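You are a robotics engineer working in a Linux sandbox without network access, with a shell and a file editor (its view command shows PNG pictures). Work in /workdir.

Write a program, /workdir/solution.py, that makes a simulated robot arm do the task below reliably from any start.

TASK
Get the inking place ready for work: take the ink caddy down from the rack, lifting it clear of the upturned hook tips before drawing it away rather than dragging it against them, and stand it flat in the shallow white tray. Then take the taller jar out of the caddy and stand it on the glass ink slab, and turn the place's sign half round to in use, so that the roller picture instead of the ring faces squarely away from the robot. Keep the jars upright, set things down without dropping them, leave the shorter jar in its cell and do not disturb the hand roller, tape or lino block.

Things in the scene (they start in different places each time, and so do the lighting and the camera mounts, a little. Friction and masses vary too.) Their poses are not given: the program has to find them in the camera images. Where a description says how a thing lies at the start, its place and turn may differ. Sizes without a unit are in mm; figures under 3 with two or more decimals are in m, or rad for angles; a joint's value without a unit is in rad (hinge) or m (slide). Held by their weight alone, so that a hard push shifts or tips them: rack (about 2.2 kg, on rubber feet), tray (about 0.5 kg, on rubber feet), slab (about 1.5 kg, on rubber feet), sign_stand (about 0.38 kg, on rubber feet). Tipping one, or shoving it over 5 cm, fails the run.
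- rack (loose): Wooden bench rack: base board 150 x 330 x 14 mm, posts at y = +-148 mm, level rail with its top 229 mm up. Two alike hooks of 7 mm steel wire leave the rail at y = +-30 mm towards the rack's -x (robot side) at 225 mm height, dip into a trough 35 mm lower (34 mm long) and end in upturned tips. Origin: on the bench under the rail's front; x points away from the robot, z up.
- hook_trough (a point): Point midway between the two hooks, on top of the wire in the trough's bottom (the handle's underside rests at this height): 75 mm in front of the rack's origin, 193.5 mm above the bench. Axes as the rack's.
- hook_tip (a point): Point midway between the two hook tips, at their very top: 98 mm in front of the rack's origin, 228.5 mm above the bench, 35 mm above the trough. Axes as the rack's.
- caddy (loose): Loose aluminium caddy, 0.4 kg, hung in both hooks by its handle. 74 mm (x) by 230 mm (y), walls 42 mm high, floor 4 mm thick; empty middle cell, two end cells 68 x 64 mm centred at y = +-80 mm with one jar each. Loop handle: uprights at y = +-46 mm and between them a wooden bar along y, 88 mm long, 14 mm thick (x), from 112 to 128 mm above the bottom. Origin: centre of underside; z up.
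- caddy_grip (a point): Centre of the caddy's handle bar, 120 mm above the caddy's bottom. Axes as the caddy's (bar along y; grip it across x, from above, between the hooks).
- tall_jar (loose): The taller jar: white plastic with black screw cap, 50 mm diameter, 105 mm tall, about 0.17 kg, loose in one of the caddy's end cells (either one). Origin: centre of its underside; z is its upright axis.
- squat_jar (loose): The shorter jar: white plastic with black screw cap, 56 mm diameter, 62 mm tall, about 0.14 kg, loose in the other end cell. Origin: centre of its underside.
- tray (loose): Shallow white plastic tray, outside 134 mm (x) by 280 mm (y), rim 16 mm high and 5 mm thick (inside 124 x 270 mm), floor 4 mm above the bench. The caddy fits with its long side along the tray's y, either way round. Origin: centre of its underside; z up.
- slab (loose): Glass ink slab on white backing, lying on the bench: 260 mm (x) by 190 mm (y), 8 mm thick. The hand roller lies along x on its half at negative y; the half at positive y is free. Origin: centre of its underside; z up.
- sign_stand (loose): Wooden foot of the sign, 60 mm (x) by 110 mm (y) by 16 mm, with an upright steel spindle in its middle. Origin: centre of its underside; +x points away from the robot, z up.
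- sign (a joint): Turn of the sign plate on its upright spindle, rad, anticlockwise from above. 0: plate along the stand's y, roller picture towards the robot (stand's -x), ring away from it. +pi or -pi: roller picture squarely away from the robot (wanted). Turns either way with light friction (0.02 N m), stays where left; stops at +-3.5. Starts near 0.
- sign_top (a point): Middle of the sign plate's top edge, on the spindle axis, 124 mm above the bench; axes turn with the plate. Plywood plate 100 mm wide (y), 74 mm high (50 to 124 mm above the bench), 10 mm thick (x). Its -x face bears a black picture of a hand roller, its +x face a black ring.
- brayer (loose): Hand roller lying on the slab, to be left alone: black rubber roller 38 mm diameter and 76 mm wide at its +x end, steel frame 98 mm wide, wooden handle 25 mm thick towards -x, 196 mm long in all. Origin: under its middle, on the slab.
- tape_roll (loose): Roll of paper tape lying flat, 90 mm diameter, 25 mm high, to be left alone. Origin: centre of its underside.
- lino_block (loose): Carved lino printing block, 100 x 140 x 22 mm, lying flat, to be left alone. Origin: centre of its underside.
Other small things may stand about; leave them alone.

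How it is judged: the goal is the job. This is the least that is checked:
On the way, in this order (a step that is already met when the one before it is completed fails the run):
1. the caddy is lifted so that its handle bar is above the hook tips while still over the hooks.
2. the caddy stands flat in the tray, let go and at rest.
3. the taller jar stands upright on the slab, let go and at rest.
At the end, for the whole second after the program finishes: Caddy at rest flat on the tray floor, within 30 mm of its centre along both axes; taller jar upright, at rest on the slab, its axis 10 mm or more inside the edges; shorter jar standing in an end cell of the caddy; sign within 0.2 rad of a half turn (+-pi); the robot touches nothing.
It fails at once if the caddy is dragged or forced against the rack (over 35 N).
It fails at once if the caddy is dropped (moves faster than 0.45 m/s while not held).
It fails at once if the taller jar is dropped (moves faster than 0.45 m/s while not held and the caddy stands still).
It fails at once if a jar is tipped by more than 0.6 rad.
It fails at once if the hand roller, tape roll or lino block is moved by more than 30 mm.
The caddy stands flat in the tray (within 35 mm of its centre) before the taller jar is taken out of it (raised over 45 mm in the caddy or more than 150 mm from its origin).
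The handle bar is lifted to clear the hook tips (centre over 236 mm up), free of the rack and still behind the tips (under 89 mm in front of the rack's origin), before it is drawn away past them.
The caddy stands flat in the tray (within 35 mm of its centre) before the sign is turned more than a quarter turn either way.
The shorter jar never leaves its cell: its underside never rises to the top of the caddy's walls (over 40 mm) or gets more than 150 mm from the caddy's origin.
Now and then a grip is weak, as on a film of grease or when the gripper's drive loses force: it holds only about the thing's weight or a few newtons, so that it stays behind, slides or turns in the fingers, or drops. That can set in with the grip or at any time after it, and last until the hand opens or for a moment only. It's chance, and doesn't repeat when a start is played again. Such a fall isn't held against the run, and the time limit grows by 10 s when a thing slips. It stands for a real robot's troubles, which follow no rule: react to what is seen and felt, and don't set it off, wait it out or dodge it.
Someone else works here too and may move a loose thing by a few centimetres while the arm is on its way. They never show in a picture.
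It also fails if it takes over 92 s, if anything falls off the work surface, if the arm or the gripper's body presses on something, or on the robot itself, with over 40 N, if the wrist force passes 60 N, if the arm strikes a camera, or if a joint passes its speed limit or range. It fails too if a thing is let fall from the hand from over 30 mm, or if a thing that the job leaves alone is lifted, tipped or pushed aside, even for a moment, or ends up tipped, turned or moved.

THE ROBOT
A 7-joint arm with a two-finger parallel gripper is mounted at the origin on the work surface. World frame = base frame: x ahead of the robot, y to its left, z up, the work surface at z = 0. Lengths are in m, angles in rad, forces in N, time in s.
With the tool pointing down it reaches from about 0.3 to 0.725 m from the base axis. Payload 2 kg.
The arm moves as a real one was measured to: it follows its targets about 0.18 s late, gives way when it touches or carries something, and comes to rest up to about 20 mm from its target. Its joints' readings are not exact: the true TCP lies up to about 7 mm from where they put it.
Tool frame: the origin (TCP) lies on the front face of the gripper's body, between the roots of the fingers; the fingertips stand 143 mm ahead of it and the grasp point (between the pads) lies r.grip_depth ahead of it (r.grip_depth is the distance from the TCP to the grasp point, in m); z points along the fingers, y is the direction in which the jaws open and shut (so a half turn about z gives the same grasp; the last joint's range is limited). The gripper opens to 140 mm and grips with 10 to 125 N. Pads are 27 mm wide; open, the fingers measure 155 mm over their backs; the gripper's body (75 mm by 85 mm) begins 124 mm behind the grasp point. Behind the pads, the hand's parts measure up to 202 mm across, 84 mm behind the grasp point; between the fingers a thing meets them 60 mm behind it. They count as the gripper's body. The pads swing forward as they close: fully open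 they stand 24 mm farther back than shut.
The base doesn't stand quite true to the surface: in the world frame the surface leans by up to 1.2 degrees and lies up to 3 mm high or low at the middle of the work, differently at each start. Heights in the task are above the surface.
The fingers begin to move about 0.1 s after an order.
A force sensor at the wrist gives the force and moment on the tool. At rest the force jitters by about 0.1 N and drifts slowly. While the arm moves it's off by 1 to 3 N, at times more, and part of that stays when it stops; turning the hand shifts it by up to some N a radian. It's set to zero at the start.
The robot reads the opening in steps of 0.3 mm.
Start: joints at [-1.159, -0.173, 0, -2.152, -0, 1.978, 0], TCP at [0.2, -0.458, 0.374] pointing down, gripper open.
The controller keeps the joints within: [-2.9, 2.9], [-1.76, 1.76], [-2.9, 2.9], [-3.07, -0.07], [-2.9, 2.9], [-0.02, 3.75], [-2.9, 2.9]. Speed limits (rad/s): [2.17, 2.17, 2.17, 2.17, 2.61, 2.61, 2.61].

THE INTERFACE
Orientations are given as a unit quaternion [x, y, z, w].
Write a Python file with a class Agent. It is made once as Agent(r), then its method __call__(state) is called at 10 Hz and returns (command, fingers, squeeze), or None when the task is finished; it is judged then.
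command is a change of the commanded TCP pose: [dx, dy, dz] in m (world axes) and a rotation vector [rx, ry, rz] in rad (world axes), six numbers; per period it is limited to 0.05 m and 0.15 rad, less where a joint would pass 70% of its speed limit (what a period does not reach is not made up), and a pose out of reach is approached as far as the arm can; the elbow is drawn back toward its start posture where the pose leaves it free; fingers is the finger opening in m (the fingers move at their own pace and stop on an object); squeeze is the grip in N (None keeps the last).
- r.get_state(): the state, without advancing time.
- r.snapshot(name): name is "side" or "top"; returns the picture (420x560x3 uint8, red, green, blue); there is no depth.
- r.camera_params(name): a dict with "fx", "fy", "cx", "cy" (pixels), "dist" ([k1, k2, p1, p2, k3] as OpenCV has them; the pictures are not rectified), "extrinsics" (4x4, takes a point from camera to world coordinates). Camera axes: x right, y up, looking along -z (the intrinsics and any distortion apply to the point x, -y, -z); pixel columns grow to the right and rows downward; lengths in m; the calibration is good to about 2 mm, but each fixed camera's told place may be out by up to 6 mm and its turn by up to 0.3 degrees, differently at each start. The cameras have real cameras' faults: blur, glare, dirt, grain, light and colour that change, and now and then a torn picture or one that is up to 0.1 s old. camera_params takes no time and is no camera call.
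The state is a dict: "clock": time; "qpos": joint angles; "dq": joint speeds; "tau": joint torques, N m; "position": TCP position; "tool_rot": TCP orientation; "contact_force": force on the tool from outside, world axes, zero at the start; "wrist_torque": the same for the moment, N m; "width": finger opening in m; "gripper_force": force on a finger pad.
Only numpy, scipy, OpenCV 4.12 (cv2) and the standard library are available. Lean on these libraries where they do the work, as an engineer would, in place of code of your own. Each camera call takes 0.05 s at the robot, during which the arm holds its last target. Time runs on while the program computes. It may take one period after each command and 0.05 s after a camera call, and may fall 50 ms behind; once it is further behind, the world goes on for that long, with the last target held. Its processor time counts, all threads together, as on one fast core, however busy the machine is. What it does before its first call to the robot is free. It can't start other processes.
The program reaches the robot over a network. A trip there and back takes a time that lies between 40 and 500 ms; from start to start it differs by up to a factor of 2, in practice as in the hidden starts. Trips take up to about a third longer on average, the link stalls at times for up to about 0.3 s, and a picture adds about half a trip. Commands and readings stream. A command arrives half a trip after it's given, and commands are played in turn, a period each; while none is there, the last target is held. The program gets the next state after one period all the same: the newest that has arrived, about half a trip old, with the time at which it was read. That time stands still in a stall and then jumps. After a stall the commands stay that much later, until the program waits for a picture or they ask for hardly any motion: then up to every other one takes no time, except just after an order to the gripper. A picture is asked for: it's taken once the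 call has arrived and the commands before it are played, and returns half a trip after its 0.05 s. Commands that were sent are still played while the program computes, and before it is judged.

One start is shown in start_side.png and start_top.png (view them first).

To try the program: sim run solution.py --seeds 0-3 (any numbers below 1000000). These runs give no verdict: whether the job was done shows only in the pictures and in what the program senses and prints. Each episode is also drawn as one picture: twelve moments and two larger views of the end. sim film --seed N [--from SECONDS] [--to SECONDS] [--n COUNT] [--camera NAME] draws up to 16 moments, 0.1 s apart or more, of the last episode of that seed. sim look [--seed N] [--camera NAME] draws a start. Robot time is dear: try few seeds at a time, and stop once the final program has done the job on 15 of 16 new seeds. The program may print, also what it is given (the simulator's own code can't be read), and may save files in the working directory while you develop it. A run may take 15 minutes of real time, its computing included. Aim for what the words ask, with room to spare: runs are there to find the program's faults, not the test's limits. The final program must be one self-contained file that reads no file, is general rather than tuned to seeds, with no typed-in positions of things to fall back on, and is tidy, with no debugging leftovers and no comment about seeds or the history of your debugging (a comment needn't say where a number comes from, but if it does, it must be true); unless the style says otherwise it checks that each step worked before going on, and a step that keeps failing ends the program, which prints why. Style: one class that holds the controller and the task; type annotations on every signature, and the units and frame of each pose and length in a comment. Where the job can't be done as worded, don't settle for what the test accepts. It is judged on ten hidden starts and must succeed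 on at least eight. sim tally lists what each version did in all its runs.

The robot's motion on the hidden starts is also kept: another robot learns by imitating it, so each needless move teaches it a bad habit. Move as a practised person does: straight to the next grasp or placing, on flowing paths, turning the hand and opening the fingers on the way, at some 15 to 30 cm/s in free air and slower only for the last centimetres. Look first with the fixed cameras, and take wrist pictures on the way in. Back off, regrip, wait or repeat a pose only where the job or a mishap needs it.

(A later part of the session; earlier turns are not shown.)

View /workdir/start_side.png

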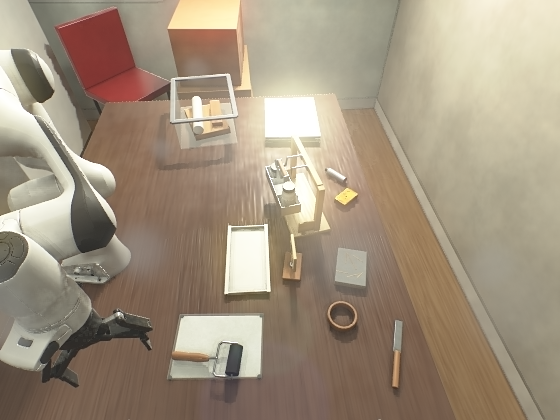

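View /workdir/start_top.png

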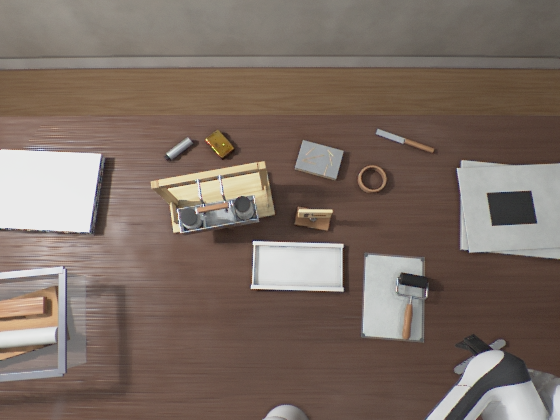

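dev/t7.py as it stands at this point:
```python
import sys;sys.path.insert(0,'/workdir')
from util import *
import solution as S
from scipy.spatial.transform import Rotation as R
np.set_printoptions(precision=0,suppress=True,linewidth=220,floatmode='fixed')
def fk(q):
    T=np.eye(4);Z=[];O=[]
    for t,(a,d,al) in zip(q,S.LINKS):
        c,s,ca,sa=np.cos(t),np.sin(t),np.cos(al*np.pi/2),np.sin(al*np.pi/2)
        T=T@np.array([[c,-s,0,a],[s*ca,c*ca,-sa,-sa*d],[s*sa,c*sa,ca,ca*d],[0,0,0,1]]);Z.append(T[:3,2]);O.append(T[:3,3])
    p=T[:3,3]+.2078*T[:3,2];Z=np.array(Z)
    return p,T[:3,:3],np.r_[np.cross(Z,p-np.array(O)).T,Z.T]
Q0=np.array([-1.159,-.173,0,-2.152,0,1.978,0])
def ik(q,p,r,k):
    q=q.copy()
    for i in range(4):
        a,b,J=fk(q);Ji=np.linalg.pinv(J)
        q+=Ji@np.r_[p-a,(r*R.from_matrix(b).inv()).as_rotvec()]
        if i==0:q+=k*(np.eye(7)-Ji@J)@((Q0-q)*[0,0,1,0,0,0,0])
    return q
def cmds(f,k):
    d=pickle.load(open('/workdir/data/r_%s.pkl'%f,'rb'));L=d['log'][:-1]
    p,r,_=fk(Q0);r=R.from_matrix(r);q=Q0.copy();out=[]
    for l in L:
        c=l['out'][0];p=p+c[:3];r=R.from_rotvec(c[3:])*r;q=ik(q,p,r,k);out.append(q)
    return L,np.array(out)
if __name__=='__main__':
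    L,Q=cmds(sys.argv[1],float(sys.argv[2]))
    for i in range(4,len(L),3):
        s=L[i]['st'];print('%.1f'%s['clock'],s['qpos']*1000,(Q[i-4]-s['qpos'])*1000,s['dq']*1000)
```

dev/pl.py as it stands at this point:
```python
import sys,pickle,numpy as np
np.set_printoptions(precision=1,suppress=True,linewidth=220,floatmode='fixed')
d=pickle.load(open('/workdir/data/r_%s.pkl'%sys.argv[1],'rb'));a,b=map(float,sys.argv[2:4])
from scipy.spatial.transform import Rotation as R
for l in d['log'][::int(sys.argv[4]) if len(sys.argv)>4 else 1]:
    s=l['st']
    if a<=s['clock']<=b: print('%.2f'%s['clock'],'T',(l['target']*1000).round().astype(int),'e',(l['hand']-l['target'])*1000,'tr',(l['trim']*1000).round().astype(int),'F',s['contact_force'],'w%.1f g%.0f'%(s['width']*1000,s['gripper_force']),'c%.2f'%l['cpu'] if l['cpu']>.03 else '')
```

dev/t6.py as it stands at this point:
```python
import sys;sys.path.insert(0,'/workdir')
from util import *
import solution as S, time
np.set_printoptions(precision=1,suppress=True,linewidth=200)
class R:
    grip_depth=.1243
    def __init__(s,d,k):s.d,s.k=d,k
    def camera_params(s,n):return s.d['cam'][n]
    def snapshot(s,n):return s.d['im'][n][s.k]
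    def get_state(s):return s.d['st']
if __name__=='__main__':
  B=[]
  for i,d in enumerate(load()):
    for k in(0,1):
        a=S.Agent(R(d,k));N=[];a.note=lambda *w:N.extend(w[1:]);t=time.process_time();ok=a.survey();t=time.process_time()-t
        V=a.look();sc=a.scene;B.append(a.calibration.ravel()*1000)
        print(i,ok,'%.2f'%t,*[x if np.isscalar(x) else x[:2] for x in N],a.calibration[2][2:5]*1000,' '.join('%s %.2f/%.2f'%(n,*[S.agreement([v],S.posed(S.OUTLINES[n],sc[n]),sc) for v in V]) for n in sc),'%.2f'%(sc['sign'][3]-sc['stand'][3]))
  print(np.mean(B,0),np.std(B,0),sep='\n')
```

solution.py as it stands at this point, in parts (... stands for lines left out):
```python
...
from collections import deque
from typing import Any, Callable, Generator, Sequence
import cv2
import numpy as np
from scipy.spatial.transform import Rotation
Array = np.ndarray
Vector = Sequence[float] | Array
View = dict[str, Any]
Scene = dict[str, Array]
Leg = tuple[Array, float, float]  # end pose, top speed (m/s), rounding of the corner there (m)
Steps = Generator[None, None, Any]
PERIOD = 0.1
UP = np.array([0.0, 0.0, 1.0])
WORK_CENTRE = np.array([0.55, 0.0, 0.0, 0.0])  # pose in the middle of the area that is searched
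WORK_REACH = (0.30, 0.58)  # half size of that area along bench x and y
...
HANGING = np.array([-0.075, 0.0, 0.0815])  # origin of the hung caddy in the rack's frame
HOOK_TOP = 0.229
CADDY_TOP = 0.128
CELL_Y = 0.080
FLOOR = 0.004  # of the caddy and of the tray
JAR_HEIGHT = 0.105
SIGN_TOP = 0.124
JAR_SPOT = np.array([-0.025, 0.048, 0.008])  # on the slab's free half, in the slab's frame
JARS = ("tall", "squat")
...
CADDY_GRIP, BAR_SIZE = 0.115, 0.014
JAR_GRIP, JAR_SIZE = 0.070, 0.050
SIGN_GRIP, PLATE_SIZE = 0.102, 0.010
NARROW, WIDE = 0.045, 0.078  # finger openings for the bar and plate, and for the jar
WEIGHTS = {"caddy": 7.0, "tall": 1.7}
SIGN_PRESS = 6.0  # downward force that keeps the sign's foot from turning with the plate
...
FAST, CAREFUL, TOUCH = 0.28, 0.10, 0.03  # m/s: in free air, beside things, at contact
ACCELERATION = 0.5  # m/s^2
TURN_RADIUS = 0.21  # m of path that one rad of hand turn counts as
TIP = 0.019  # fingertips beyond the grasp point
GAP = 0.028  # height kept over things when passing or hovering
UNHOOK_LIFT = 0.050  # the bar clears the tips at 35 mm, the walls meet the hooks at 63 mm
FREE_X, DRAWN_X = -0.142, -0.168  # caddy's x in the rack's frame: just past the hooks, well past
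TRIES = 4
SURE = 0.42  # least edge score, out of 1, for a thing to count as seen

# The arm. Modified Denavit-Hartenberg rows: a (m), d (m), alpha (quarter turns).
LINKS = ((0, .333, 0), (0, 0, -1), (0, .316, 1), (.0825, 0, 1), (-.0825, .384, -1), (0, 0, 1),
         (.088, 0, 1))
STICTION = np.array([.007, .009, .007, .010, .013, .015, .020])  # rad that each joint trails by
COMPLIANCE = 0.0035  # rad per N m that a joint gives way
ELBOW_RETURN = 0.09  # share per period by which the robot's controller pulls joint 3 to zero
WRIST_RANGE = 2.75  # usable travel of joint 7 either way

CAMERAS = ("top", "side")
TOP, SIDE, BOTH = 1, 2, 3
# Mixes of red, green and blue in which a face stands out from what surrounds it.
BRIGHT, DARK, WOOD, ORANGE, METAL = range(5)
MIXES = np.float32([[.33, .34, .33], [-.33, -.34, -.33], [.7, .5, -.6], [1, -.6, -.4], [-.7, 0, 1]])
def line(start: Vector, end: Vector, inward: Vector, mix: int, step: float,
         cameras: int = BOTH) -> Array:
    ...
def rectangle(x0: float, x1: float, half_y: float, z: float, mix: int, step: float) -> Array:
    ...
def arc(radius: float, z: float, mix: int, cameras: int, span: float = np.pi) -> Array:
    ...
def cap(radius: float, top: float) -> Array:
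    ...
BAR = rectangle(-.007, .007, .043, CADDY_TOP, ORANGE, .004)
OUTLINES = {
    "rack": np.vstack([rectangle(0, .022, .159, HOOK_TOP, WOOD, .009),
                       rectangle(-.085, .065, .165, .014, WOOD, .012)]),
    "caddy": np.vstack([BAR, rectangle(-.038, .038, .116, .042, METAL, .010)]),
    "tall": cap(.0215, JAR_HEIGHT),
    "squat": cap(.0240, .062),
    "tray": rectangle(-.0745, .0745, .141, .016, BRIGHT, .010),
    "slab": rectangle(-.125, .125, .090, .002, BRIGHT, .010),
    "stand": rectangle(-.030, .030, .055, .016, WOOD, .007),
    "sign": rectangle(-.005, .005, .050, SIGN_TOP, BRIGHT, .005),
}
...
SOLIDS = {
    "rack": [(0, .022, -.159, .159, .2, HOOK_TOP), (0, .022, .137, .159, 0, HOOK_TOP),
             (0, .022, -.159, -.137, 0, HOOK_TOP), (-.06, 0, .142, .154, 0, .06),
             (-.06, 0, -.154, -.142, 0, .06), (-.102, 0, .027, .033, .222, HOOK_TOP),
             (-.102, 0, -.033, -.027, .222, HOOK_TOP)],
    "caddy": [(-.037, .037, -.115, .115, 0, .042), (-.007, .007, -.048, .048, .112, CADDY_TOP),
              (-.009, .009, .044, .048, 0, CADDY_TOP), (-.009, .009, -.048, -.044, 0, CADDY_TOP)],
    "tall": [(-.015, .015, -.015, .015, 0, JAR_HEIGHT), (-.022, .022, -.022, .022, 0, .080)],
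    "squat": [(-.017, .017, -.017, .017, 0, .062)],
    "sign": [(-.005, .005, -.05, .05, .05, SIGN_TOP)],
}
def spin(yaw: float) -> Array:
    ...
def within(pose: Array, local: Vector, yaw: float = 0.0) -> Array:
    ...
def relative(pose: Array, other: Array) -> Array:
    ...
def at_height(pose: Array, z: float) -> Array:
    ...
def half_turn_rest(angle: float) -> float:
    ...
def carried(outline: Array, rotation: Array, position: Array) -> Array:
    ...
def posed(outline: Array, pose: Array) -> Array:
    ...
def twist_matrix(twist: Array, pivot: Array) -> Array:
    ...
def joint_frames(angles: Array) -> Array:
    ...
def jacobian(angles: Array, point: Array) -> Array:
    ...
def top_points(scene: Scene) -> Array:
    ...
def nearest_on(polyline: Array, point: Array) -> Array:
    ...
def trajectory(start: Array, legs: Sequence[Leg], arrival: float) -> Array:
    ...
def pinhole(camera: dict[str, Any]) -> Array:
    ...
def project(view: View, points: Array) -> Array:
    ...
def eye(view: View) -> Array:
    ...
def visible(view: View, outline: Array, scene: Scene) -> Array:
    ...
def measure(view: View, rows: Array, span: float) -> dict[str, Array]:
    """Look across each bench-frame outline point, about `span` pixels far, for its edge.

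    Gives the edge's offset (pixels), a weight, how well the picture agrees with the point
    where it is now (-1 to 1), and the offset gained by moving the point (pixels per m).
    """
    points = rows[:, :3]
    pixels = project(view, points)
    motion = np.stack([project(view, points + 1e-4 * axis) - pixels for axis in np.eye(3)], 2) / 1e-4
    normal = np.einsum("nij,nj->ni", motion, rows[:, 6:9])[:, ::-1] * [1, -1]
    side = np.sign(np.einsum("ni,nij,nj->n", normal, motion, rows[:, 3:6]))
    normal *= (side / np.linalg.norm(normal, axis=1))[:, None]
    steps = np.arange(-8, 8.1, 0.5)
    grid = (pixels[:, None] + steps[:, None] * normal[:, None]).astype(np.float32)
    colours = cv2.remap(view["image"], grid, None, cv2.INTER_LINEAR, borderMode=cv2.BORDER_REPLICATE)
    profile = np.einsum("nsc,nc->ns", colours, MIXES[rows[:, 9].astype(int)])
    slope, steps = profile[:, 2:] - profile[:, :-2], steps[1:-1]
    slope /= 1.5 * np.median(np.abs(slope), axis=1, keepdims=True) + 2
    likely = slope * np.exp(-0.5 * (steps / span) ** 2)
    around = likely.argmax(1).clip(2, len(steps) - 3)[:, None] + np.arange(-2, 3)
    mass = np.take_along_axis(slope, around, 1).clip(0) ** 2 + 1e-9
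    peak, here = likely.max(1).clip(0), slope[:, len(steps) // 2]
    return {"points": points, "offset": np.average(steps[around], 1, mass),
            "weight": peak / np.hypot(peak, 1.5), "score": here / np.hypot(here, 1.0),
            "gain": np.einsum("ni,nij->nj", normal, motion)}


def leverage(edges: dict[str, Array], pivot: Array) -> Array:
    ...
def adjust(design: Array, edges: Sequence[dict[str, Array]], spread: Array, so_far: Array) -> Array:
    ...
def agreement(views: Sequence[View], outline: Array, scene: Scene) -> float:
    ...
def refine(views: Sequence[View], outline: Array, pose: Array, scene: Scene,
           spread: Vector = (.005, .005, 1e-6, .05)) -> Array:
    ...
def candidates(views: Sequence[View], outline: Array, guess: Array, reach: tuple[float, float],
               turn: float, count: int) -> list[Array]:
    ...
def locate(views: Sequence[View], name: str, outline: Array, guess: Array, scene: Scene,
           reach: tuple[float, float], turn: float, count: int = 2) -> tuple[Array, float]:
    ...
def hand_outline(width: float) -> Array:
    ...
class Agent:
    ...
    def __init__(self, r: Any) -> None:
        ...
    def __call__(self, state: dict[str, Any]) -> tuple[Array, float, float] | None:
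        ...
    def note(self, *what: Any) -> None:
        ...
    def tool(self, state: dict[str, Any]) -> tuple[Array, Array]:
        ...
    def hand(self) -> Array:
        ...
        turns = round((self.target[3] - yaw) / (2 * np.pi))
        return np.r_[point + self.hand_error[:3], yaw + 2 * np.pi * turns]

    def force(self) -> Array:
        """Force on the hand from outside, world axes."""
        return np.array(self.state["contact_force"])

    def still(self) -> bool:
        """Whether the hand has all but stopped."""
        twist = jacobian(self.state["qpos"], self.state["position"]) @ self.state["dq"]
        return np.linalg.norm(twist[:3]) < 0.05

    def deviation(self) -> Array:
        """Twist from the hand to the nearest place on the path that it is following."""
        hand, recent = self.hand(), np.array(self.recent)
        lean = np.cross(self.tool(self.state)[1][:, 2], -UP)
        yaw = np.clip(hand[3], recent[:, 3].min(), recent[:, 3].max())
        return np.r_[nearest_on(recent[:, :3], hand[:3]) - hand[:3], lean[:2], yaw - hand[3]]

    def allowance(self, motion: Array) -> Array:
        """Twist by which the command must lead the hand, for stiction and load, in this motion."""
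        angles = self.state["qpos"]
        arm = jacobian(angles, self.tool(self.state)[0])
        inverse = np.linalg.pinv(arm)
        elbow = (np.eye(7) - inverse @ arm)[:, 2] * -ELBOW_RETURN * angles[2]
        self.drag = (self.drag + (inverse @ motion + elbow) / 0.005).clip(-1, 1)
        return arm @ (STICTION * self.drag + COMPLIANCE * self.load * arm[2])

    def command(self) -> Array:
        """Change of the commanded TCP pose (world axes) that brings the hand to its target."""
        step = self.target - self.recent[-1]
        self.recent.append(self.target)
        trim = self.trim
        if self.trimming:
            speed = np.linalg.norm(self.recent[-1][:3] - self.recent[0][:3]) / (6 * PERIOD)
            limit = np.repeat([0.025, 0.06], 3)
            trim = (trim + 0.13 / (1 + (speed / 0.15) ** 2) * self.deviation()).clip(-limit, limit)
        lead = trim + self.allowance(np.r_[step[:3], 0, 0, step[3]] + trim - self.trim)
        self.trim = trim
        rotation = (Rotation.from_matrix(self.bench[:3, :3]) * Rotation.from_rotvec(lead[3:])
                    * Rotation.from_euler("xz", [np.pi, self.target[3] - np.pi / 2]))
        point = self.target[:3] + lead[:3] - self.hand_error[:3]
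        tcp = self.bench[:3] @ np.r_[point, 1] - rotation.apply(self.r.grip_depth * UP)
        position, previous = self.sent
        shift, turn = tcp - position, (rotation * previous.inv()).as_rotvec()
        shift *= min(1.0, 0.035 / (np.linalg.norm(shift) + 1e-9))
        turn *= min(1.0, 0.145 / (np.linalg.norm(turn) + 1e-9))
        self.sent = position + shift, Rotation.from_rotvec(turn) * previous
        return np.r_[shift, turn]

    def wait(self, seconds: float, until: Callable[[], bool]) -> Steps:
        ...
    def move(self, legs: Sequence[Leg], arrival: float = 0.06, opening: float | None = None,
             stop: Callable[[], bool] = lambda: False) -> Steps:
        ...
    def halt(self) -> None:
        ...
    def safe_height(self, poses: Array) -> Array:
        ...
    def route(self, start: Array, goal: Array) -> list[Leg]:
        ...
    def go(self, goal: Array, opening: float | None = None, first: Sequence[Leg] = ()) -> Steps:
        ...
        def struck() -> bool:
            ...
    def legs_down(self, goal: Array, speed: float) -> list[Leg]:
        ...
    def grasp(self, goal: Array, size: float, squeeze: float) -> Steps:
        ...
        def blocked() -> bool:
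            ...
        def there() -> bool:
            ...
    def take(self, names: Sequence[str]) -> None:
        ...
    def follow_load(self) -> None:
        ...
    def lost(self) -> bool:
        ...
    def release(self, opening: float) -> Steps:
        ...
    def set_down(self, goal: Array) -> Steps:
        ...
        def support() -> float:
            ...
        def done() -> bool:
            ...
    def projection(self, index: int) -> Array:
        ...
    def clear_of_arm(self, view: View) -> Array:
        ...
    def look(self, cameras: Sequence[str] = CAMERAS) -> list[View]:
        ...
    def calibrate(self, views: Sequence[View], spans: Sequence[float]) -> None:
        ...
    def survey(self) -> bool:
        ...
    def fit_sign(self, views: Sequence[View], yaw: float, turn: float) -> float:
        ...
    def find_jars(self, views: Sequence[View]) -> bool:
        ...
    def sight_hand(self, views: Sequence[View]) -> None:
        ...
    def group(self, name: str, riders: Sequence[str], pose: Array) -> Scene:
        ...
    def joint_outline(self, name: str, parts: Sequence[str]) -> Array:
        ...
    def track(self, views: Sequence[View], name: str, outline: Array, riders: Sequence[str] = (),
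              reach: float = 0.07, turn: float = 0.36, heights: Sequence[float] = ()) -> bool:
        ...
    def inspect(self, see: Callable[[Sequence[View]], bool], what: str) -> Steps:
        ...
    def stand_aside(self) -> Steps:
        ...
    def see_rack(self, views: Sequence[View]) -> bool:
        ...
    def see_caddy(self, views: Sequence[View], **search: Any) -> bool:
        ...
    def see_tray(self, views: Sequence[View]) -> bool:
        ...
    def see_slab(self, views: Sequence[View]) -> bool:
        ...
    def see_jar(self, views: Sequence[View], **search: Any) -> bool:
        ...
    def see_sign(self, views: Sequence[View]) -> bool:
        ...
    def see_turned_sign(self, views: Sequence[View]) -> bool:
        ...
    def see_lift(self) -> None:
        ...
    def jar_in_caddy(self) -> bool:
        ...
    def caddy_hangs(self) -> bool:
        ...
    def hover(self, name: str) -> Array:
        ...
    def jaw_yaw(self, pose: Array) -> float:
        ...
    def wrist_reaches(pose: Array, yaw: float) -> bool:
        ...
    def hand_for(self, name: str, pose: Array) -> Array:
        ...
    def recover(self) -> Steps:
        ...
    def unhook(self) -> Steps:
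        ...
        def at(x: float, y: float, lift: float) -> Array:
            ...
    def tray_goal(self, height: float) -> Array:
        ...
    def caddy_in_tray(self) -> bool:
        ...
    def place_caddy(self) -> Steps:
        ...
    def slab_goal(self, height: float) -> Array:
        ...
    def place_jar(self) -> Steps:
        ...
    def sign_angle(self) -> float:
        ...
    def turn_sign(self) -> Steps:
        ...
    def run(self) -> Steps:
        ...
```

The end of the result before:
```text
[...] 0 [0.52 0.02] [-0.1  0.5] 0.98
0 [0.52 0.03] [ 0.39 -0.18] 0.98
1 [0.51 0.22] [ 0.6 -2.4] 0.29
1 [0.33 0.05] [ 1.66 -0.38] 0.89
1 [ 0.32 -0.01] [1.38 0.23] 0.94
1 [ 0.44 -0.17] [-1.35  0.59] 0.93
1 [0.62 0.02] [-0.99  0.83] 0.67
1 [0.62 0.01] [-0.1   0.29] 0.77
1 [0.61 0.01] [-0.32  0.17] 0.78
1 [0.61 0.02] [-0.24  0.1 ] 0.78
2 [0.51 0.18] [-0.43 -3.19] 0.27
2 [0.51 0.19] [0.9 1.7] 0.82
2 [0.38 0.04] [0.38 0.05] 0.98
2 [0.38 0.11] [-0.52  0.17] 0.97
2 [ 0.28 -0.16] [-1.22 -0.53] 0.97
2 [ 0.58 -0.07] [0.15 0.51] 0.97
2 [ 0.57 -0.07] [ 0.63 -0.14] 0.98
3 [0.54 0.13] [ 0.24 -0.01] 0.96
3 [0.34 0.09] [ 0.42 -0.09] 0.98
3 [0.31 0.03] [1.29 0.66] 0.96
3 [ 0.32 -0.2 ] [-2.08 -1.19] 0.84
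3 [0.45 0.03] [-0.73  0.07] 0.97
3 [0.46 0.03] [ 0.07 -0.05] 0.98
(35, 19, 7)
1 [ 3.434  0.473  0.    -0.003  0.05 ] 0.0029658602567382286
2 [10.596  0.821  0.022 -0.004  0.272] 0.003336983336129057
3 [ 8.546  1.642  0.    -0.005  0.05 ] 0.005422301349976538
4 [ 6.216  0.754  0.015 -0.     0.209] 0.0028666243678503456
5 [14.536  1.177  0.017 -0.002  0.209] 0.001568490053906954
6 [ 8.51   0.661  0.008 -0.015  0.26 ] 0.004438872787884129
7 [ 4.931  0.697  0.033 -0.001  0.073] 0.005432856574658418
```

```bash
cd /workdir/dev; cat > fit2.py <<'E'
from t7 import *
from scipy.optimize import least_squares
np.set_printoptions(precision=3,suppress=True,floatmode='maxprec')
src=open('fit.py').read();exec(src[src.index('def data'):src.index('segs=[]')])
segs=[];N=16
for f in sys.argv[1:]:
    t,Q,q,dq,g=data(f)
    for i in range(3,len(t)-N,2):
        o=t[i-3:i+N]-t[i]-.1*np.arange(-3,N)
        if o.max()<.02 and o.min()>-.09 and abs(np.median(o[-4:]))<.015 and g[i-3:i+N].max()<1: segs.append((np.r_[Q[max(i-5,0):i-3][[0,-1]] if i>4 else Q[[0,0]],Q[i-3:i+N]],q[i:i+N],dq[i],t[i:i+N]-t[i]))
C,q,v0,T=[np.array(a) for a in zip(*segs)];print(C.shape)
def sim(x,j):
    w,z,dl,b,d=x;p=q[:,0,j].copy();v=v0[:,j].copy();out=[p]
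    for k in range(155):
        u=5+k*.1-d*10;i=int(u);c=C[:,i,j]*(1-(u-i))+C[:,min(i+1,20),j]*(u-i)
        v=(v+.01*w*w*(c-p-b))/(1+.02*z*w);fr=.01*w*w*dl/(1+.02*z*w);v=np.sign(v)*np.maximum(np.abs(v)-fr,0);p=p+.01*v
        out.append(p)
    return (np.take_along_axis(np.array(out).T,np.round(T*100).astype(int).clip(0,155),1)-q[:,:,j]).ravel()
for j in range(7):
  for d in(.15,.2):
    r=least_squares(lambda x:sim(np.r_[x,d],j),[8,.8,.01,0],bounds=([2,.1,0,-.05],[60,4,.06,.05]),loss='soft_l1',f_scale=.003,x_scale=[1,.1,.002,.002],diff_step=1e-3)
    print(j+1,d,r.x,'%.4f'%np.median(np.abs(r.fun)))
E
python3 fit2.py 358975 362755 347828 339436; python3 pl.py 339436 13.5 17.3;python3 pl.py 347828 11.5 14
```

```text
(56, 21, 7)
1 0.15 [ 4.407  0.406  0.    -0.002] 0.0039
1 0.2 [ 5.251  0.37   0.    -0.002] 0.0040
2 0.15 [ 4.954  0.694  0.018 -0.007] 0.0058
2 0.2 [ 5.855  0.693  0.017 -0.009] 0.0050
3 0.15 [29.595  3.998  0.    -0.002] 0.0069
3 0.2 [37.133  3.998  0.    -0.001] 0.0070
4 0.15 [5.459 0.805 0.016 0.005] 0.0035
4 0.2 [6.883 0.873 0.014 0.004] 0.0036
5 0.15 [ 8.187  0.889  0.018 -0.002] 0.0016
5 0.2 [14.052  1.193  0.018 -0.002] 0.0016
6 0.15 [ 6.644  0.823  0.015 -0.007] 0.0059
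6 0.2 [ 7.863  0.781  0.016 -0.006] 0.0054
7 0.15 [ 7.832  0.859  0.027 -0.006] 0.0042
7 0.2 [12.557  1.052  0.028 -0.005] 0.0045
13.59 T [399  98 179 -57] e [  8.4  32.4 -37.6   1.8] tr [ 0 -1  8  2 -7  3] F [-0.1 -1.0 -3.7] w45.1 g0 
13.69 T [397  80 179 -58] e [ 11.3  49.0 -22.6   5.5] tr [ 0 -1  8  3 -6  2] F [-0.7 -0.2 -0.4] w45.1 g0 
13.78 T [395  66 179 -60] e [12.5 58.0 -9.5  8.8] tr [ 0 -1  8  3 -6  2] F [ 0.1 -0.0  2.1] w45.1 g0 
13.89 T [394  56 179 -60] e [10.4 56.0 -0.0  7.8] tr [ 0 -1  8  3 -6  2] F [-0.9 -0.4  0.3] w45.1 g0 
13.99 T [393  49 179 -61] e [ 8.8 47.0  3.4  5.4] tr [-1 -1  8  4 -7  2] F [-1.0  0.4  0.6] w61.2 g0 
14.09 T [392  45 179 -61] e [ 7.3 31.8  3.1  1.8] tr [-1 -1  7  5 -8  2] F [-1.3 -0.5 -0.4] w78.0 g0 
14.19 T [392  45 179 -61] e [ 5.0 15.8  1.7 -1.8] tr [ -1  -1   7   6 -10   2] F [ 0.3 -1.4 -1.0] w78.0 g0 
14.28 T [392  45 179 -61] e [ 3.0  6.0  0.7 -3.7] tr [ -1   0   7   7 -12   3] F [-0.1 -0.5 -1.0] w78.0 g0 
14.76 T [392  45 176 -61] e [ 3.7 -2.3  6.2 -2.8] tr [ -2   0   7   7 -13   3] F [-0.5  0.0 -0.7] w78.0 g0 c0.12
14.93 T [392  45 167 -60] e [ 3.4 -2.1 14.3 -3.1] tr [ -2   0   7   8 -14   3] F [-0.6 -0.1 -0.7] w78.0 g0 
14.93 T [393  45 155 -60] e [ 3.0 -1.8 26.5 -3.9] tr [ -3   0   6   8 -15   3] F [-0.5 -0.2 -0.6] w78.0 g0 
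14.93 T [393  44 143 -59] e [ 2.6 -1.5 39.2 -4.8] tr [ -3   1   6   8 -16   4] F [-0.5 -0.2 -0.6] w78.0 g0 
15.23 T [394  44 130 -58] e [-0.7 -1.2 47.4 -3.8] tr [ -3   1   6   8 -17   4] F [-0.7 -0.6 -0.6] w78.0 g0 
15.33 T [394  44 117 -57] e [-2.3 -0.9 58.5 -4.2] tr [ -3   1   6   9 -18   4] F [ 0.1 -0.1  0.0] w78.0 g0 
15.43 T [394  43 105 -56] e [-4.1 -0.3 66.6 -3.9] tr [ -3   1   6   9 -19   4] F [ 0.3 -0.4  0.2] w78.0 g0 
15.53 T [395  43  94 -56] e [-6.0  0.4 69.1 -2.8] tr [ -3   1   6   9 -19   4] F [ 0.5 -0.2 -0.0] w78.0 g0 
15.62 T [395  43  87 -55] e [-7.7  1.2 65.2 -1.5] tr [ -2   1   6   9 -18   4] F [0.8 0.2 0.3] w78.0 g0 
15.73 T [395  43  81 -55] e [-8.9  1.7 56.6 -0.3] tr [ -2   1   6   9 -18   4] F [ 0.8 -0.7 -0.4] w78.0 g0 
15.82 T [395  43  78 -55] e [-9.2  2.0 47.7  0.7] tr [ -1   1   6   9 -18   4] F [-0.3 -0.6 -1.5] w78.0 g0 
15.91 T [395  43  78 -55] e [-9.0  2.1 36.9  1.9] tr [  0   1   6   9 -17   4] F [ 0.0 -0.2 -1.1] w78.0 g0 
16.02 T [395  43  78 -55] e [-8.8  2.1 23.0  3.6] tr [  1   1   6   9 -16   3] F [-0.4 -0.9 -1.6] w78.0 g0 
16.12 T [395  43  78 -55] e [-8.5  2.1 13.4  4.6] tr [  2   1   6   9 -16   3] F [-0.6 -0.6 -1.2] w78.0 g0 
16.23 T [395  43  78 -55] e [-8.1  2.1  5.8  5.1] tr [  3   1   6  10 -16   2] F [ 0.8 -0.6  0.2] w78.0 g0 
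16.33 T [395  43  78 -55] e [-7.4  1.8  1.3  5.0] tr [  4   0   6  10 -16   1] F [ 0.4 -0.4 -1.0] w78.0 g0 
16.42 T [395  43  78 -55] e [-6.7  1.4 -0.2  4.5] tr [  5   0   6  10 -16   1] F [-0.8 -0.5 -0.6] w78.0 g0 
16.52 T [395  43  78 -55] e [-5.0  1.0  0.3  3.4] tr [  5   0   6  11 -15   0] F [-0.6 -0.6 -0.8] w78.0 g0 
16.63 T [395  43  78 -55] e [-1.9  0.8  2.3  2.3] tr [  5   0   6  11 -15   0] F [-0.7 -0.1 -0.3] w78.0 g0 
16.73 T [395  43  78 -55] e [0.9 0.6 4.1 1.3] tr [  5   0   6  11 -15   0] F [ 0.1 -0.6 -0.5] w78.0 g0 
16.83 T [395  43  78 -55] e [2.5 0.5 5.2 0.5] tr [  5   0   6  11 -15   0] F [ 0.2  0.0 -0.9] w78.0 g0 
16.93 T [395  43  78 -55] e [ 3.3  0.3  5.7 -0.1] tr [  5   0   6  11 -15   0] F [-0.4  0.4 -0.4] w78.0 g0 
17.03 T [395  43  78 -55] e [ 3.8  0.1  6.0 -0.6] tr [  5   0   6  11 -15   0] F [-0.0  0.1 -0.4] w72.2 g0 
17.12 T [395  43  78 -55] e [ 3.9 -0.1  6.0 -0.8] tr [  5   0   6  11 -15   0] F [-0.0 -0.2 -0.5] w54.0 g0 
17.23 T [395  43  81 -55] e [ 4.7 -0.0  3.2 -0.9] tr [  5   0   6  10 -13   0] F [-3.4 -1.0  1.9] w46.9 g40 
11.57 T [467  78 171 -76] e [ 22.9  59.6  33.1 -15.9] tr [-5 -3  3  8  2  0] F [ 0.9 -0.7 -8.5] w11.6 g68 
11.67 T [465  69 166 -75] e [ 19.4  44.7  24.5 -17.7] tr [-6 -3  3  8  2  0] F [ 0.5 -0.6 -9.8] w11.6 g68 
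11.77 T [464  62 163 -75] e [ 14.7  31.1  16.4 -18.9] tr [-6 -3  3  8  1  1] F [ 0.0 -0.8 -7.9] w11.6 g68 
11.87 T [463  59 161 -75] e [  9.7  19.0   9.0 -19.0] tr [-7 -3  3  7 -1  2] F [ 0.3 -2.2 -8.5] w11.6 g68 
11.97 T [463  59 161 -75] e [  5.3   8.7   2.5 -17.8] tr [-7 -3  3  7 -3  4] F [-0.1 -0.3 -7.7] w11.6 g68 
12.07 T [463  59 161 -75] e [  2.0   1.7  -2.1 -15.4] tr [-7 -3  3  5 -4  5] F [ 0.2 -0.6 -8.8] w11.6 g68 
12.51 T [466  58 161 -74] e [-5.7 -3.0 -6.1  2.4] tr [-7 -2  4  5 -5  5] F [ 0.3 -0.5 -8.1] w11.6 g68 c0.06
12.61 T [473  54 160 -73] e [-12.2   1.0  -4.5   2.5] tr [-7 -2  5  5 -6  5] F [ 0.0 -0.4 -8.3] w11.6 g68 
12.71 T [478  51 154 -73] e [-17.8   4.2   1.5   2.1] tr [-6 -1  5  5 -7  4] F [-0.1 -0.6 -7.9] w11.6 g68 
12.82 T [480  50 144 -72] e [-18.0   5.1  11.8   3.2] tr [-6 -1  6  4 -7  4] F [-0.3  0.1 -7.9] w11.6 g68 
12.92 T [480  50 135 -72] e [-15.8   4.9  21.6   4.1] tr [-6 -1  7  4 -7  4] F [-1.1  0.4 -7.9] w11.6 g68 
13.02 T [480  50 128 -72] e [-12.1   3.2  28.4   3.6] tr [-6  0  7  4 -6  3] F [ 0.4  0.2 -6.6] w11.6 g68 
13.12 T [480  50 123 -72] e [-9.8  0.9 28.6  2.8] tr [-5  0  8  4 -5  3] F [ 0.5 -0.7 -6.7] w11.6 g68 
13.22 T [480  50 119 -72] e [-9.4  0.1 22.8  3.0] tr [-4  0  8  4 -5  3] F [ 0.1 -0.3 -8.2] w11.6 g68 
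13.32 T [480  50 116 -72] e [-9.5 -0.3 13.9  2.8] tr [-3  0  8  4 -5  2] F [ 0.6  0.6 -8.8] w11.6 g68 
13.41 T [480  50 114 -72] e [-9.5 -0.6  7.4  2.8] tr [-2  0  8  5 -7  2] F [-0.3 -0.4 -9.4] w11.6 g68 
13.52 T [480  50 112 -72] e [-7.9 -0.5  9.0  2.7] tr [-2  0  8  5 -7  2] F [-0.8 -0.5 -5.4] w11.6 g68 
13.62 T [480  50 120 -72] e [-6.9 -0.3  0.0  3.0] tr [-2  0  8  5 -7  2] F [-1.2 -0.5 -2.7] w11.6 g69 
13.72 T [480  50 120 -72] e [-6.2 -0.1 -0.1  3.2] tr [-2  0  8  5 -7  2] F [-1.7 -0.6 -1.3] w11.6 g69 
13.81 T [480  50 120 -72] e [-5.7 -0.0 -0.1  3.3] tr [-2  0  8  5 -7  2] F [ 0.6  0.1 -6.4] w12.7 g43 
13.91 T [480  50 124 -72] e [-4.6  0.2 -2.4  3.6] tr [-1  0  8  5 -7  1] F [-0.2 -0.0 -0.2] w35.9 g0
```

```bash
cd /workdir/dev; cat > fit3.py <<'E'
from t7 import *
from scipy.optimize import least_squares
np.set_printoptions(precision=3,suppress=True,floatmode='maxprec')
def FK(q):
    T=np.broadcast_to(np.eye(4),q.shape[:-1]+(4,4))
    for j,(a,d,al) in enumerate(S.LINKS):
        c,s=np.cos(q[...,j]),np.sin(q[...,j]);ca,sa=1-abs(al),al;z=0*c
        T=T@np.stack([c,-s,z,z+a,s*ca,c*ca,z-sa,z-sa*d,s*sa,c*sa,z+ca,z+ca*d,z,z,z,z+1],-1).reshape(q.shape[:-1]+(4,4))
    return np.concatenate([T[...,:3,3]+.332*T[...,:3,2],.2*T[...,:2,2],.1*T[...,:2,1]],-1)
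def run(f):
    L,Q=cmds(f,.1);t=np.array([l['st']['clock'] for l in L]);q=np.array([l['st']['qpos'] for l in L]);dq=np.array([l['st']['dq'] for l in L])
    s=t.copy();mv=np.array([np.abs(l['out'][0][:3]).max() for l in L])
    for i in range(1,len(t)):
        base=max(t[i],np.max(t[i:i+4]-.1*np.arange(len(t[i:i+4]))) if np.all(np.diff(t[i:i+4])<.35) and t[i]-t[i-1]<.09 else 0)
        s[i]=base if t[i]-t[i-1]>.3 and L[i]['cpu']>.02 else max(s[i-1]+.1,base) if t[i]-t[i-1]>.09 and abs(t[i]-s[i-1]-.1)<.03 or mv[i]>.001 else max(s[i-1]+.05,base)
    g=np.array([l['st']['gripper_force'] for l in L]);fz=np.array([l['st']['contact_force'][2] for l in L]);w=np.array([l['st']['width'] for l in L])
    ld=np.where(g>50,-7,np.where((g>30)&(w>.04),-1.7,0))
    J=np.array([S.jacobian(a,fk(a)[0]) for a in q]);v=np.linalg.norm(np.einsum('nij,nj->ni',J[:,:3],dq),axis=1)
    W=1/(1+v/.05);W[(g>1)&(np.abs(fz-ld)>3)]=0
    end=np.flatnonzero((g>5)&(w<.0105));W[end[0] if len(end) else 999:]=0
    tt=np.arange(0,t[-1]+.1,.02)
    return dict(tt=tt,s=s,Q=Q,t=t,X=FK(q),W=W,tau=np.stack([np.interp(tt,t,J[:,2,j]*ld) for j in range(7)],1),g2=np.stack([np.interp(tt,t,J[:,2,j]) for j in range(7)],1))
def sim(X,r,d):
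    w,z,dl,c=[X[:,7*k:7*k+7] for k in range(4)];m=X[:,28:29]
    ts=np.stack([r['s'],r['s']+.1],1).ravel()+d;ts=np.maximum.accumulate(ts);Qs=np.repeat(np.r_[[Q0],r['Q']],2,0)[1:-1]
    C=np.stack([np.interp(r['tt'],ts,Qs[:,j]) for j in range(7)],1)
    p=np.tile(Q0,(len(X),1));v=p*0;out=[];h=.02;a=h*w*w/(1+2*h*z*w);b=1/(1+2*h*z*w)
    for k in range(len(C)):
        v=v*b+a*(C[k]-p+c*(r['tau'][k]-m*r['g2'][k]));v=np.sign(v)*np.maximum(np.abs(v)-a*dl,0);p=p+h*v;out.append(p)
    out=np.array(out);u=r['t']/h;i=u.astype(int);f=(u-i)[:,None,None]
    return ((FK(out[i]*(1-f)+out[i+1]*f)-r['X'][:,None])*r['W'][:,None,None]).transpose(1,0,2)
if __name__=='__main__':
    Rs=[run(f) for f in sys.argv[1:]]
    x0=np.r_[[7]*7,[.8]*7,[.012]*7,[.0035]*7,2];sc=np.r_[[3]*7,[.3]*7,[.01]*7,[.002]*4,[.01]*3,3]
    ds=[min(np.arange(.04,.25,.02),key=lambda d:np.abs(sim(x0[None],r,d)).mean()) for r in Rs];x=x0
    for it in range(2):
        F=lambda X:np.concatenate([sim(X,r,d).reshape(len(X),-1) for r,d in zip(Rs,ds)]+[(X-x0)/sc*.004],1)
        def jac(x): A=F(np.r_[[x],x+np.diag(sc*.03)]);return ((A[1:]-A[0])/(sc*.03)[:,None]).T
        r=least_squares(lambda x:F(x[None])[0],x,jac,x_scale=sc,loss='soft_l1',f_scale=.002,max_nfev=15,bounds=(0,50));x=r.x
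        ds=[min(np.arange(.0,.25,.01),key=lambda d:np.abs(sim(x[None],r,d)).mean()) for r in Rs]
        print(x[:28].reshape(4,7),x[28],np.array(ds),'lag',2*x[7:14]/x[:7])
        for r,d in zip(Rs,ds): e=sim(x[None],r,d)[0];k=r['W']>.7;print((e[k]/r['W'][k,None]).std(0)*1e3,e[k].mean(0)*1e3)
    np.save('arm.npy',x)
E
time OMP_NUM_THREADS=1 python3 fit3.py 358975 362755 347828 339436
```

```text
[[6.944 5.562 7.022 5.342 6.856 5.308 7.263]
 [0.755 0.759 0.808 0.726 0.686 0.796 0.872]
 [0.004 0.004 0.004 0.006 0.014 0.009 0.019]
 [0.004 0.005 0.    0.001 0.003 0.    0.004]] 2.8325276389188363 [0.05 0.08 0.06 0.07] lag [0.217 0.273 0.23  0.272 0.2   0.3   0.24 ]
[1.642 1.738 2.304 1.324 1.121 0.056 0.319] [-0.205 -0.99   0.08  -0.357  0.749  0.021  0.051]
[2.718 1.275 3.017 1.64  0.912 0.081 0.296] [-0.814 -0.682  0.206 -0.398  0.671 -0.004  0.049]
[1.633 1.    2.61  1.53  0.658 0.078 0.302] [-0.404 -0.996  0.737 -0.163  0.425 -0.032  0.096]
[2.837 1.765 3.64  1.851 0.631 0.02  0.192] [-0.613 -0.892  1.137 -0.125  0.589 -0.003 -0.021]
[[6.986 5.639 7.077 5.388 6.921 5.378 7.306]
 [0.754 0.764 0.809 0.729 0.686 0.803 0.871]
 [0.004 0.003 0.004 0.006 0.014 0.009 0.019]
 [0.004 0.005 0.    0.001 0.003 0.    0.004]] 2.805966267106542 [0.05 0.08 0.06 0.07] lag [0.216 0.271 0.228 0.271 0.198 0.298 0.238]
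[1.638 1.738 2.313 1.327 1.123 0.056 0.32 ] [-0.194 -0.991  0.081 -0.358  0.749  0.021  0.052]
[2.699 1.276 3.019 1.648 0.91  0.081 0.298] [-0.804 -0.682  0.206 -0.398  0.671 -0.004  0.05 ]
[1.624 1.01  2.605 1.527 0.655 0.079 0.304] [-0.392 -0.991  0.73  -0.164  0.428 -0.032  0.097]
[2.815 1.764 3.659 1.858 0.628 0.02  0.195] [-0.604 -0.896  1.139 -0.129  0.585 -0.003 -0.02 ]

real	0m13.239s
user	0m12.763s
sys	0m0.186s
```

```bash
cd /workdir; python3 - <<'E'
s=open('solution.py').read()
def rep(a,b):
    global s
    assert s.count(a)==1,a
    s=s.replace(a,b)
rep('''STICTION = np.array([.007, .009, .007, .010, .013, .015, .020])  # rad that each joint trails by
COMPLIANCE = 0.0035  # rad per N m that a joint gives way
''','''STICTION = np.array([.004, .003, .004, .005, .013, .008, .018])  # rad that each joint trails by
COMPLIANCE = np.array([.004, .005, .002, .0015, .003, .001, .004])  # rad per N m that it gives way
SLOWNESS = np.array([0, .055, .01, .055, 0, .08, .02])  # s that it lags more than the quickest
SAG = 2.8  # load by which the empty arm behaves as if weighed down
TRIM_GAIN = np.array([.15, .15, .12, .05, .05, .10])  # share of the deviation trimmed per period
''')
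rep('''        self.drag = (self.drag + (inverse @ motion + elbow) / 0.005).clip(-1, 1)
        return arm @ (STICTION * self.drag + COMPLIANCE * self.load * arm[2])
''','''        step = inverse @ motion + elbow
        self.drag = (self.drag + step / 0.005).clip(-1, 1)
        return arm @ (STICTION * self.drag + SLOWNESS * step / PERIOD
                      + COMPLIANCE * (SAG + self.load) * arm[2])
''')
rep('''    def still(self) -> bool:
        """Whether the hand has all but stopped."""
        twist = jacobian(self.state["qpos"], self.state["position"]) @ self.state["dq"]
        return np.linalg.norm(twist[:3]) < 0.05
''','''    def velocity(self) -> Array:
        """Velocity of the grasp point, m/s in world axes."""
        return jacobian(self.state["qpos"], self.tool(self.state)[0])[:3] @ self.state["dq"]

    def still(self) -> bool:
        """Whether the hand has all but stopped."""
        return np.linalg.norm(self.velocity()) < 0.035
''')
rep('''        return np.r_[nearest_on(recent[:, :3], hand[:3]) - hand[:3], lean[:2], yaw - hand[3]]
''','''        miss, velocity = nearest_on(recent[:, :3], hand[:3]) - hand[:3], self.velocity()
        miss -= velocity * np.clip(miss @ velocity / (velocity @ velocity + 1e-9), 0, 0.4)
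        return np.r_[miss, lean[:2], yaw - hand[3]]
''')
rep('''"""Twist from the hand to the nearest place on the path that it is following."""''','''"""Twist from the hand to the path that it is following, less what it is about to make up."""''')
rep('0.13 / (1 + (speed / 0.15) ** 2)','TRIM_GAIN / (1 + (speed / 0.10) ** 2)')
open('solution.py','w').write(s)
E
cd dev; cat > loop.py <<'E'
from t7 import *
from t6 import R as FR
np.set_printoptions(precision=1,suppress=True,floatmode='fixed')
X=np.load('arm.npy');D0=load()[0]
def episode(seed):
    rg=np.random.default_rng(seed);w,z,dl,c=X[:28].reshape(4,7).copy();dl*=rg.uniform(.7,1.4,7);z*=rg.uniform(.95,1.05,7);m=X[28]+rg.normal()*1;delay=rg.uniform(.06,.2)
    W=dict(q=Q0.copy(),v=np.zeros(7),t=0.,ld=0,hist=[(-1,Q0.copy()),(0,Q0.copy())])
    def adv(T):
        J=S.jacobian(W['q'],fk(W['q'])[0]);ts=[h[0] for h in W['hist'][-8:]];qs=np.array([h[1] for h in W['hist'][-8:]])
        for k in range(round(T/.02)):
            C=np.array([np.interp(W['t']-delay,ts,qs[:,j]) for j in range(7)]);a=.02*w*w/(1+.04*z*w)
            v=W['v']/(1+.04*z*w)+a*(C-W['q']-c*J[2]*(m+W['ld']));W['v']=np.sign(v)*np.maximum(np.abs(v)-a*dl,0);W['q']=W['q']+.02*W['v'];W['t']+=.02
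    def st():
        p,r,_=fk(W['q']);return dict(clock=W['t'],qpos=W['q'],dq=W['v'],position=p,tool_rot=R.from_matrix(r).as_quat(),contact_force=np.zeros(3),width=.05,gripper_force=0)
    a=S.Agent(FR(D0,0));a.state=st();a.scene={'sign':np.array([0,2,0,0.])};a.halt();a.sent=a.state['position'],R.from_quat(a.state['tool_rot']);out=[]
    def task():
        for x,y,zh,zl in((rg.uniform(.5,.62),rg.uniform(.15,.4),.276,.197),(rg.uniform(.38,.48),rg.uniform(-.1,.2),.179,.078),(rg.uniform(.4,.6),rg.uniform(-.35,-.1),.13,.08),(rg.uniform(.55,.7),rg.uniform(-.2,0),.171,.102)):
            yaw=rg.uniform(-.3,.3);t0=W['t']
            yield from a.go(np.array([x,y,zh,yaw]),first=[(a.target+[0,0,.06,0],.2,.03)])
            W['hist'].append((W['t']+.45,W['hist'][-1][1]));adv(.45);a.state=st();a.recent.extend([a.target]*4);t1=W['t']
            g=np.array([x,y,zl,yaw]);mid=None
            for _ in a.move(a.legs_down(g,.13),arrival=.04):
                yield
                if mid is None and a.hand()[2]<zh-.028: mid=a.hand()-g
            yield from a.wait(.8,lambda:np.linalg.norm((a.hand()-g)[:2]+.2*a.velocity()[:2])<.003 and abs(a.hand()[2]-zl)<.008)
            t2=W['t'];a.trimming=False
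            yield from a.wait(.6,lambda:False)
            out.append(np.r_[mid[:2]*1e3,(a.hand()-g)[:3]*1e3,np.linalg.norm(a.deviation()[3:5])*1e3,(t2-t1)*10]);a.trimming=True
    a.task=task();p,r=a.sent;q=Q0.copy()
    while (o:=a(st())) is not None:
        p=p+o[0][:3];r=R.from_rotvec(o[0][3:])*r;q=ik(q,p,r,.1);W['hist'].append((W['t']+.1,q));adv(.1)
    return out
def ev(tag):
    o=np.array([episode(s) for s in range(8)]);print(tag,'rms',np.sqrt((o**2).mean((0,1))),'max',np.abs(o).max((0,1)),flush=True)
if __name__=='__main__':
    from multiprocessing import Pool
    def job(k):
        old={n:getattr(S,n).copy() for n in('STICTION','SLOWNESS','TRIM_GAIN')};exec(k);ev(k.ljust(50))
        for n,v in old.items():setattr(S,n,v)
    Pool(4).map(job,['pass','S.SLOWNESS*=0','S.SLOWNESS+=.1','S.STICTION*=.6','S.STICTION*=1.4','S.TRIM_GAIN*=.5','S.TRIM_GAIN*=0','S.TRIM_GAIN*=1.5','S.TRIM_GAIN[3:5]=0','S.TRIM_GAIN[3:5]=.15','S.SLOWNESS+=.05'],1)
E
time OMP_NUM_THREADS=1 python3 loop.py
```

```text
S.SLOWNESS+=.1                                     rms [ 1.6  0.9  1.2  0.6  3.5  3.5 11.0] max [ 4.0  2.4  2.7  1.8  8.0  6.8 13.0]
multiprocessing.pool.RemoteTraceback: 
"""
Traceback (most recent call last):
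  File "/workdir/dev/loop.py", line 38, in job
    old={n:getattr(S,n).copy() for n in('STICTION','SLOWNESS','TRIM_GAIN')};exec(k);ev(k.ljust(50))
                                                                                    ~~^^^^^^^^^^^^^
  File "/workdir/dev/loop.py", line 34, in ev
    o=np.array([episode(s) for s in range(8)]);print(tag,'rms',np.sqrt((o**2).mean((0,1))),'max',np.abs(o).max((0,1)),flush=True)
                ~~~~~~~^^^
  File "/workdir/dev/loop.py", line 30, in episode
    while (o:=a(st())) is not None:
              ~^^^^^^
  File "/workdir/solution.py", line 439, in __call__
    next(self.task)
    ~~~~^^^^^^^^^^^
  File "/workdir/dev/loop.py", line 28, in task
    out.append(np.r_[mid[:2]*1e3,(a.hand()-g)[:3]*1e3,np.linalg.norm(a.deviation()[3:5])*1e3,(t2-t1)*10]);a.trimming=True
                     ~~~^^^^
TypeError: 'NoneType' object is not subscriptable
"""

The above exception was the direct cause of the following exception:

Traceback (most recent call last):
  File "/workdir/dev/loop.py", line 40, in <module>
    Pool(4).map(job,['pass','S.SLOWNESS*=0','S.SLOWNESS+=.1','S.STICTION*=.6','S.STICTION*=1.4','S.TRIM_GAIN*=.5','S.TRIM_GAIN*=0','S.TRIM_GAIN*=1.5','S.TRIM_GAIN[3:5]=0','S.TRIM_GAIN[3:5]=.15','S.SLOWNESS+=.05'],1)
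    ~~~~~~~~~~~^^^^^^^^^^^^^^^^^^^^^^^^^^^^^^^^^^^^^^^^^^^^^^^^^^^^^^^^^^^^^^^^^^^^^^^^^^^^^^^^^^^^^^^^^^^^^^^^^^^^^^^^^^^^^^^^^^^^^^^^^^^^^^^^^^^^^^^^^^^^^^^^^^^^^^^^^^^^^^^^^^^^^^^^^^^^^^^^^^^^^^^^^^^^^^^^^^^^^^^^
TypeError: 'NoneType' object is not subscriptable

real	0m5.780s
user	0m13.238s
sys	0m0.275s
```

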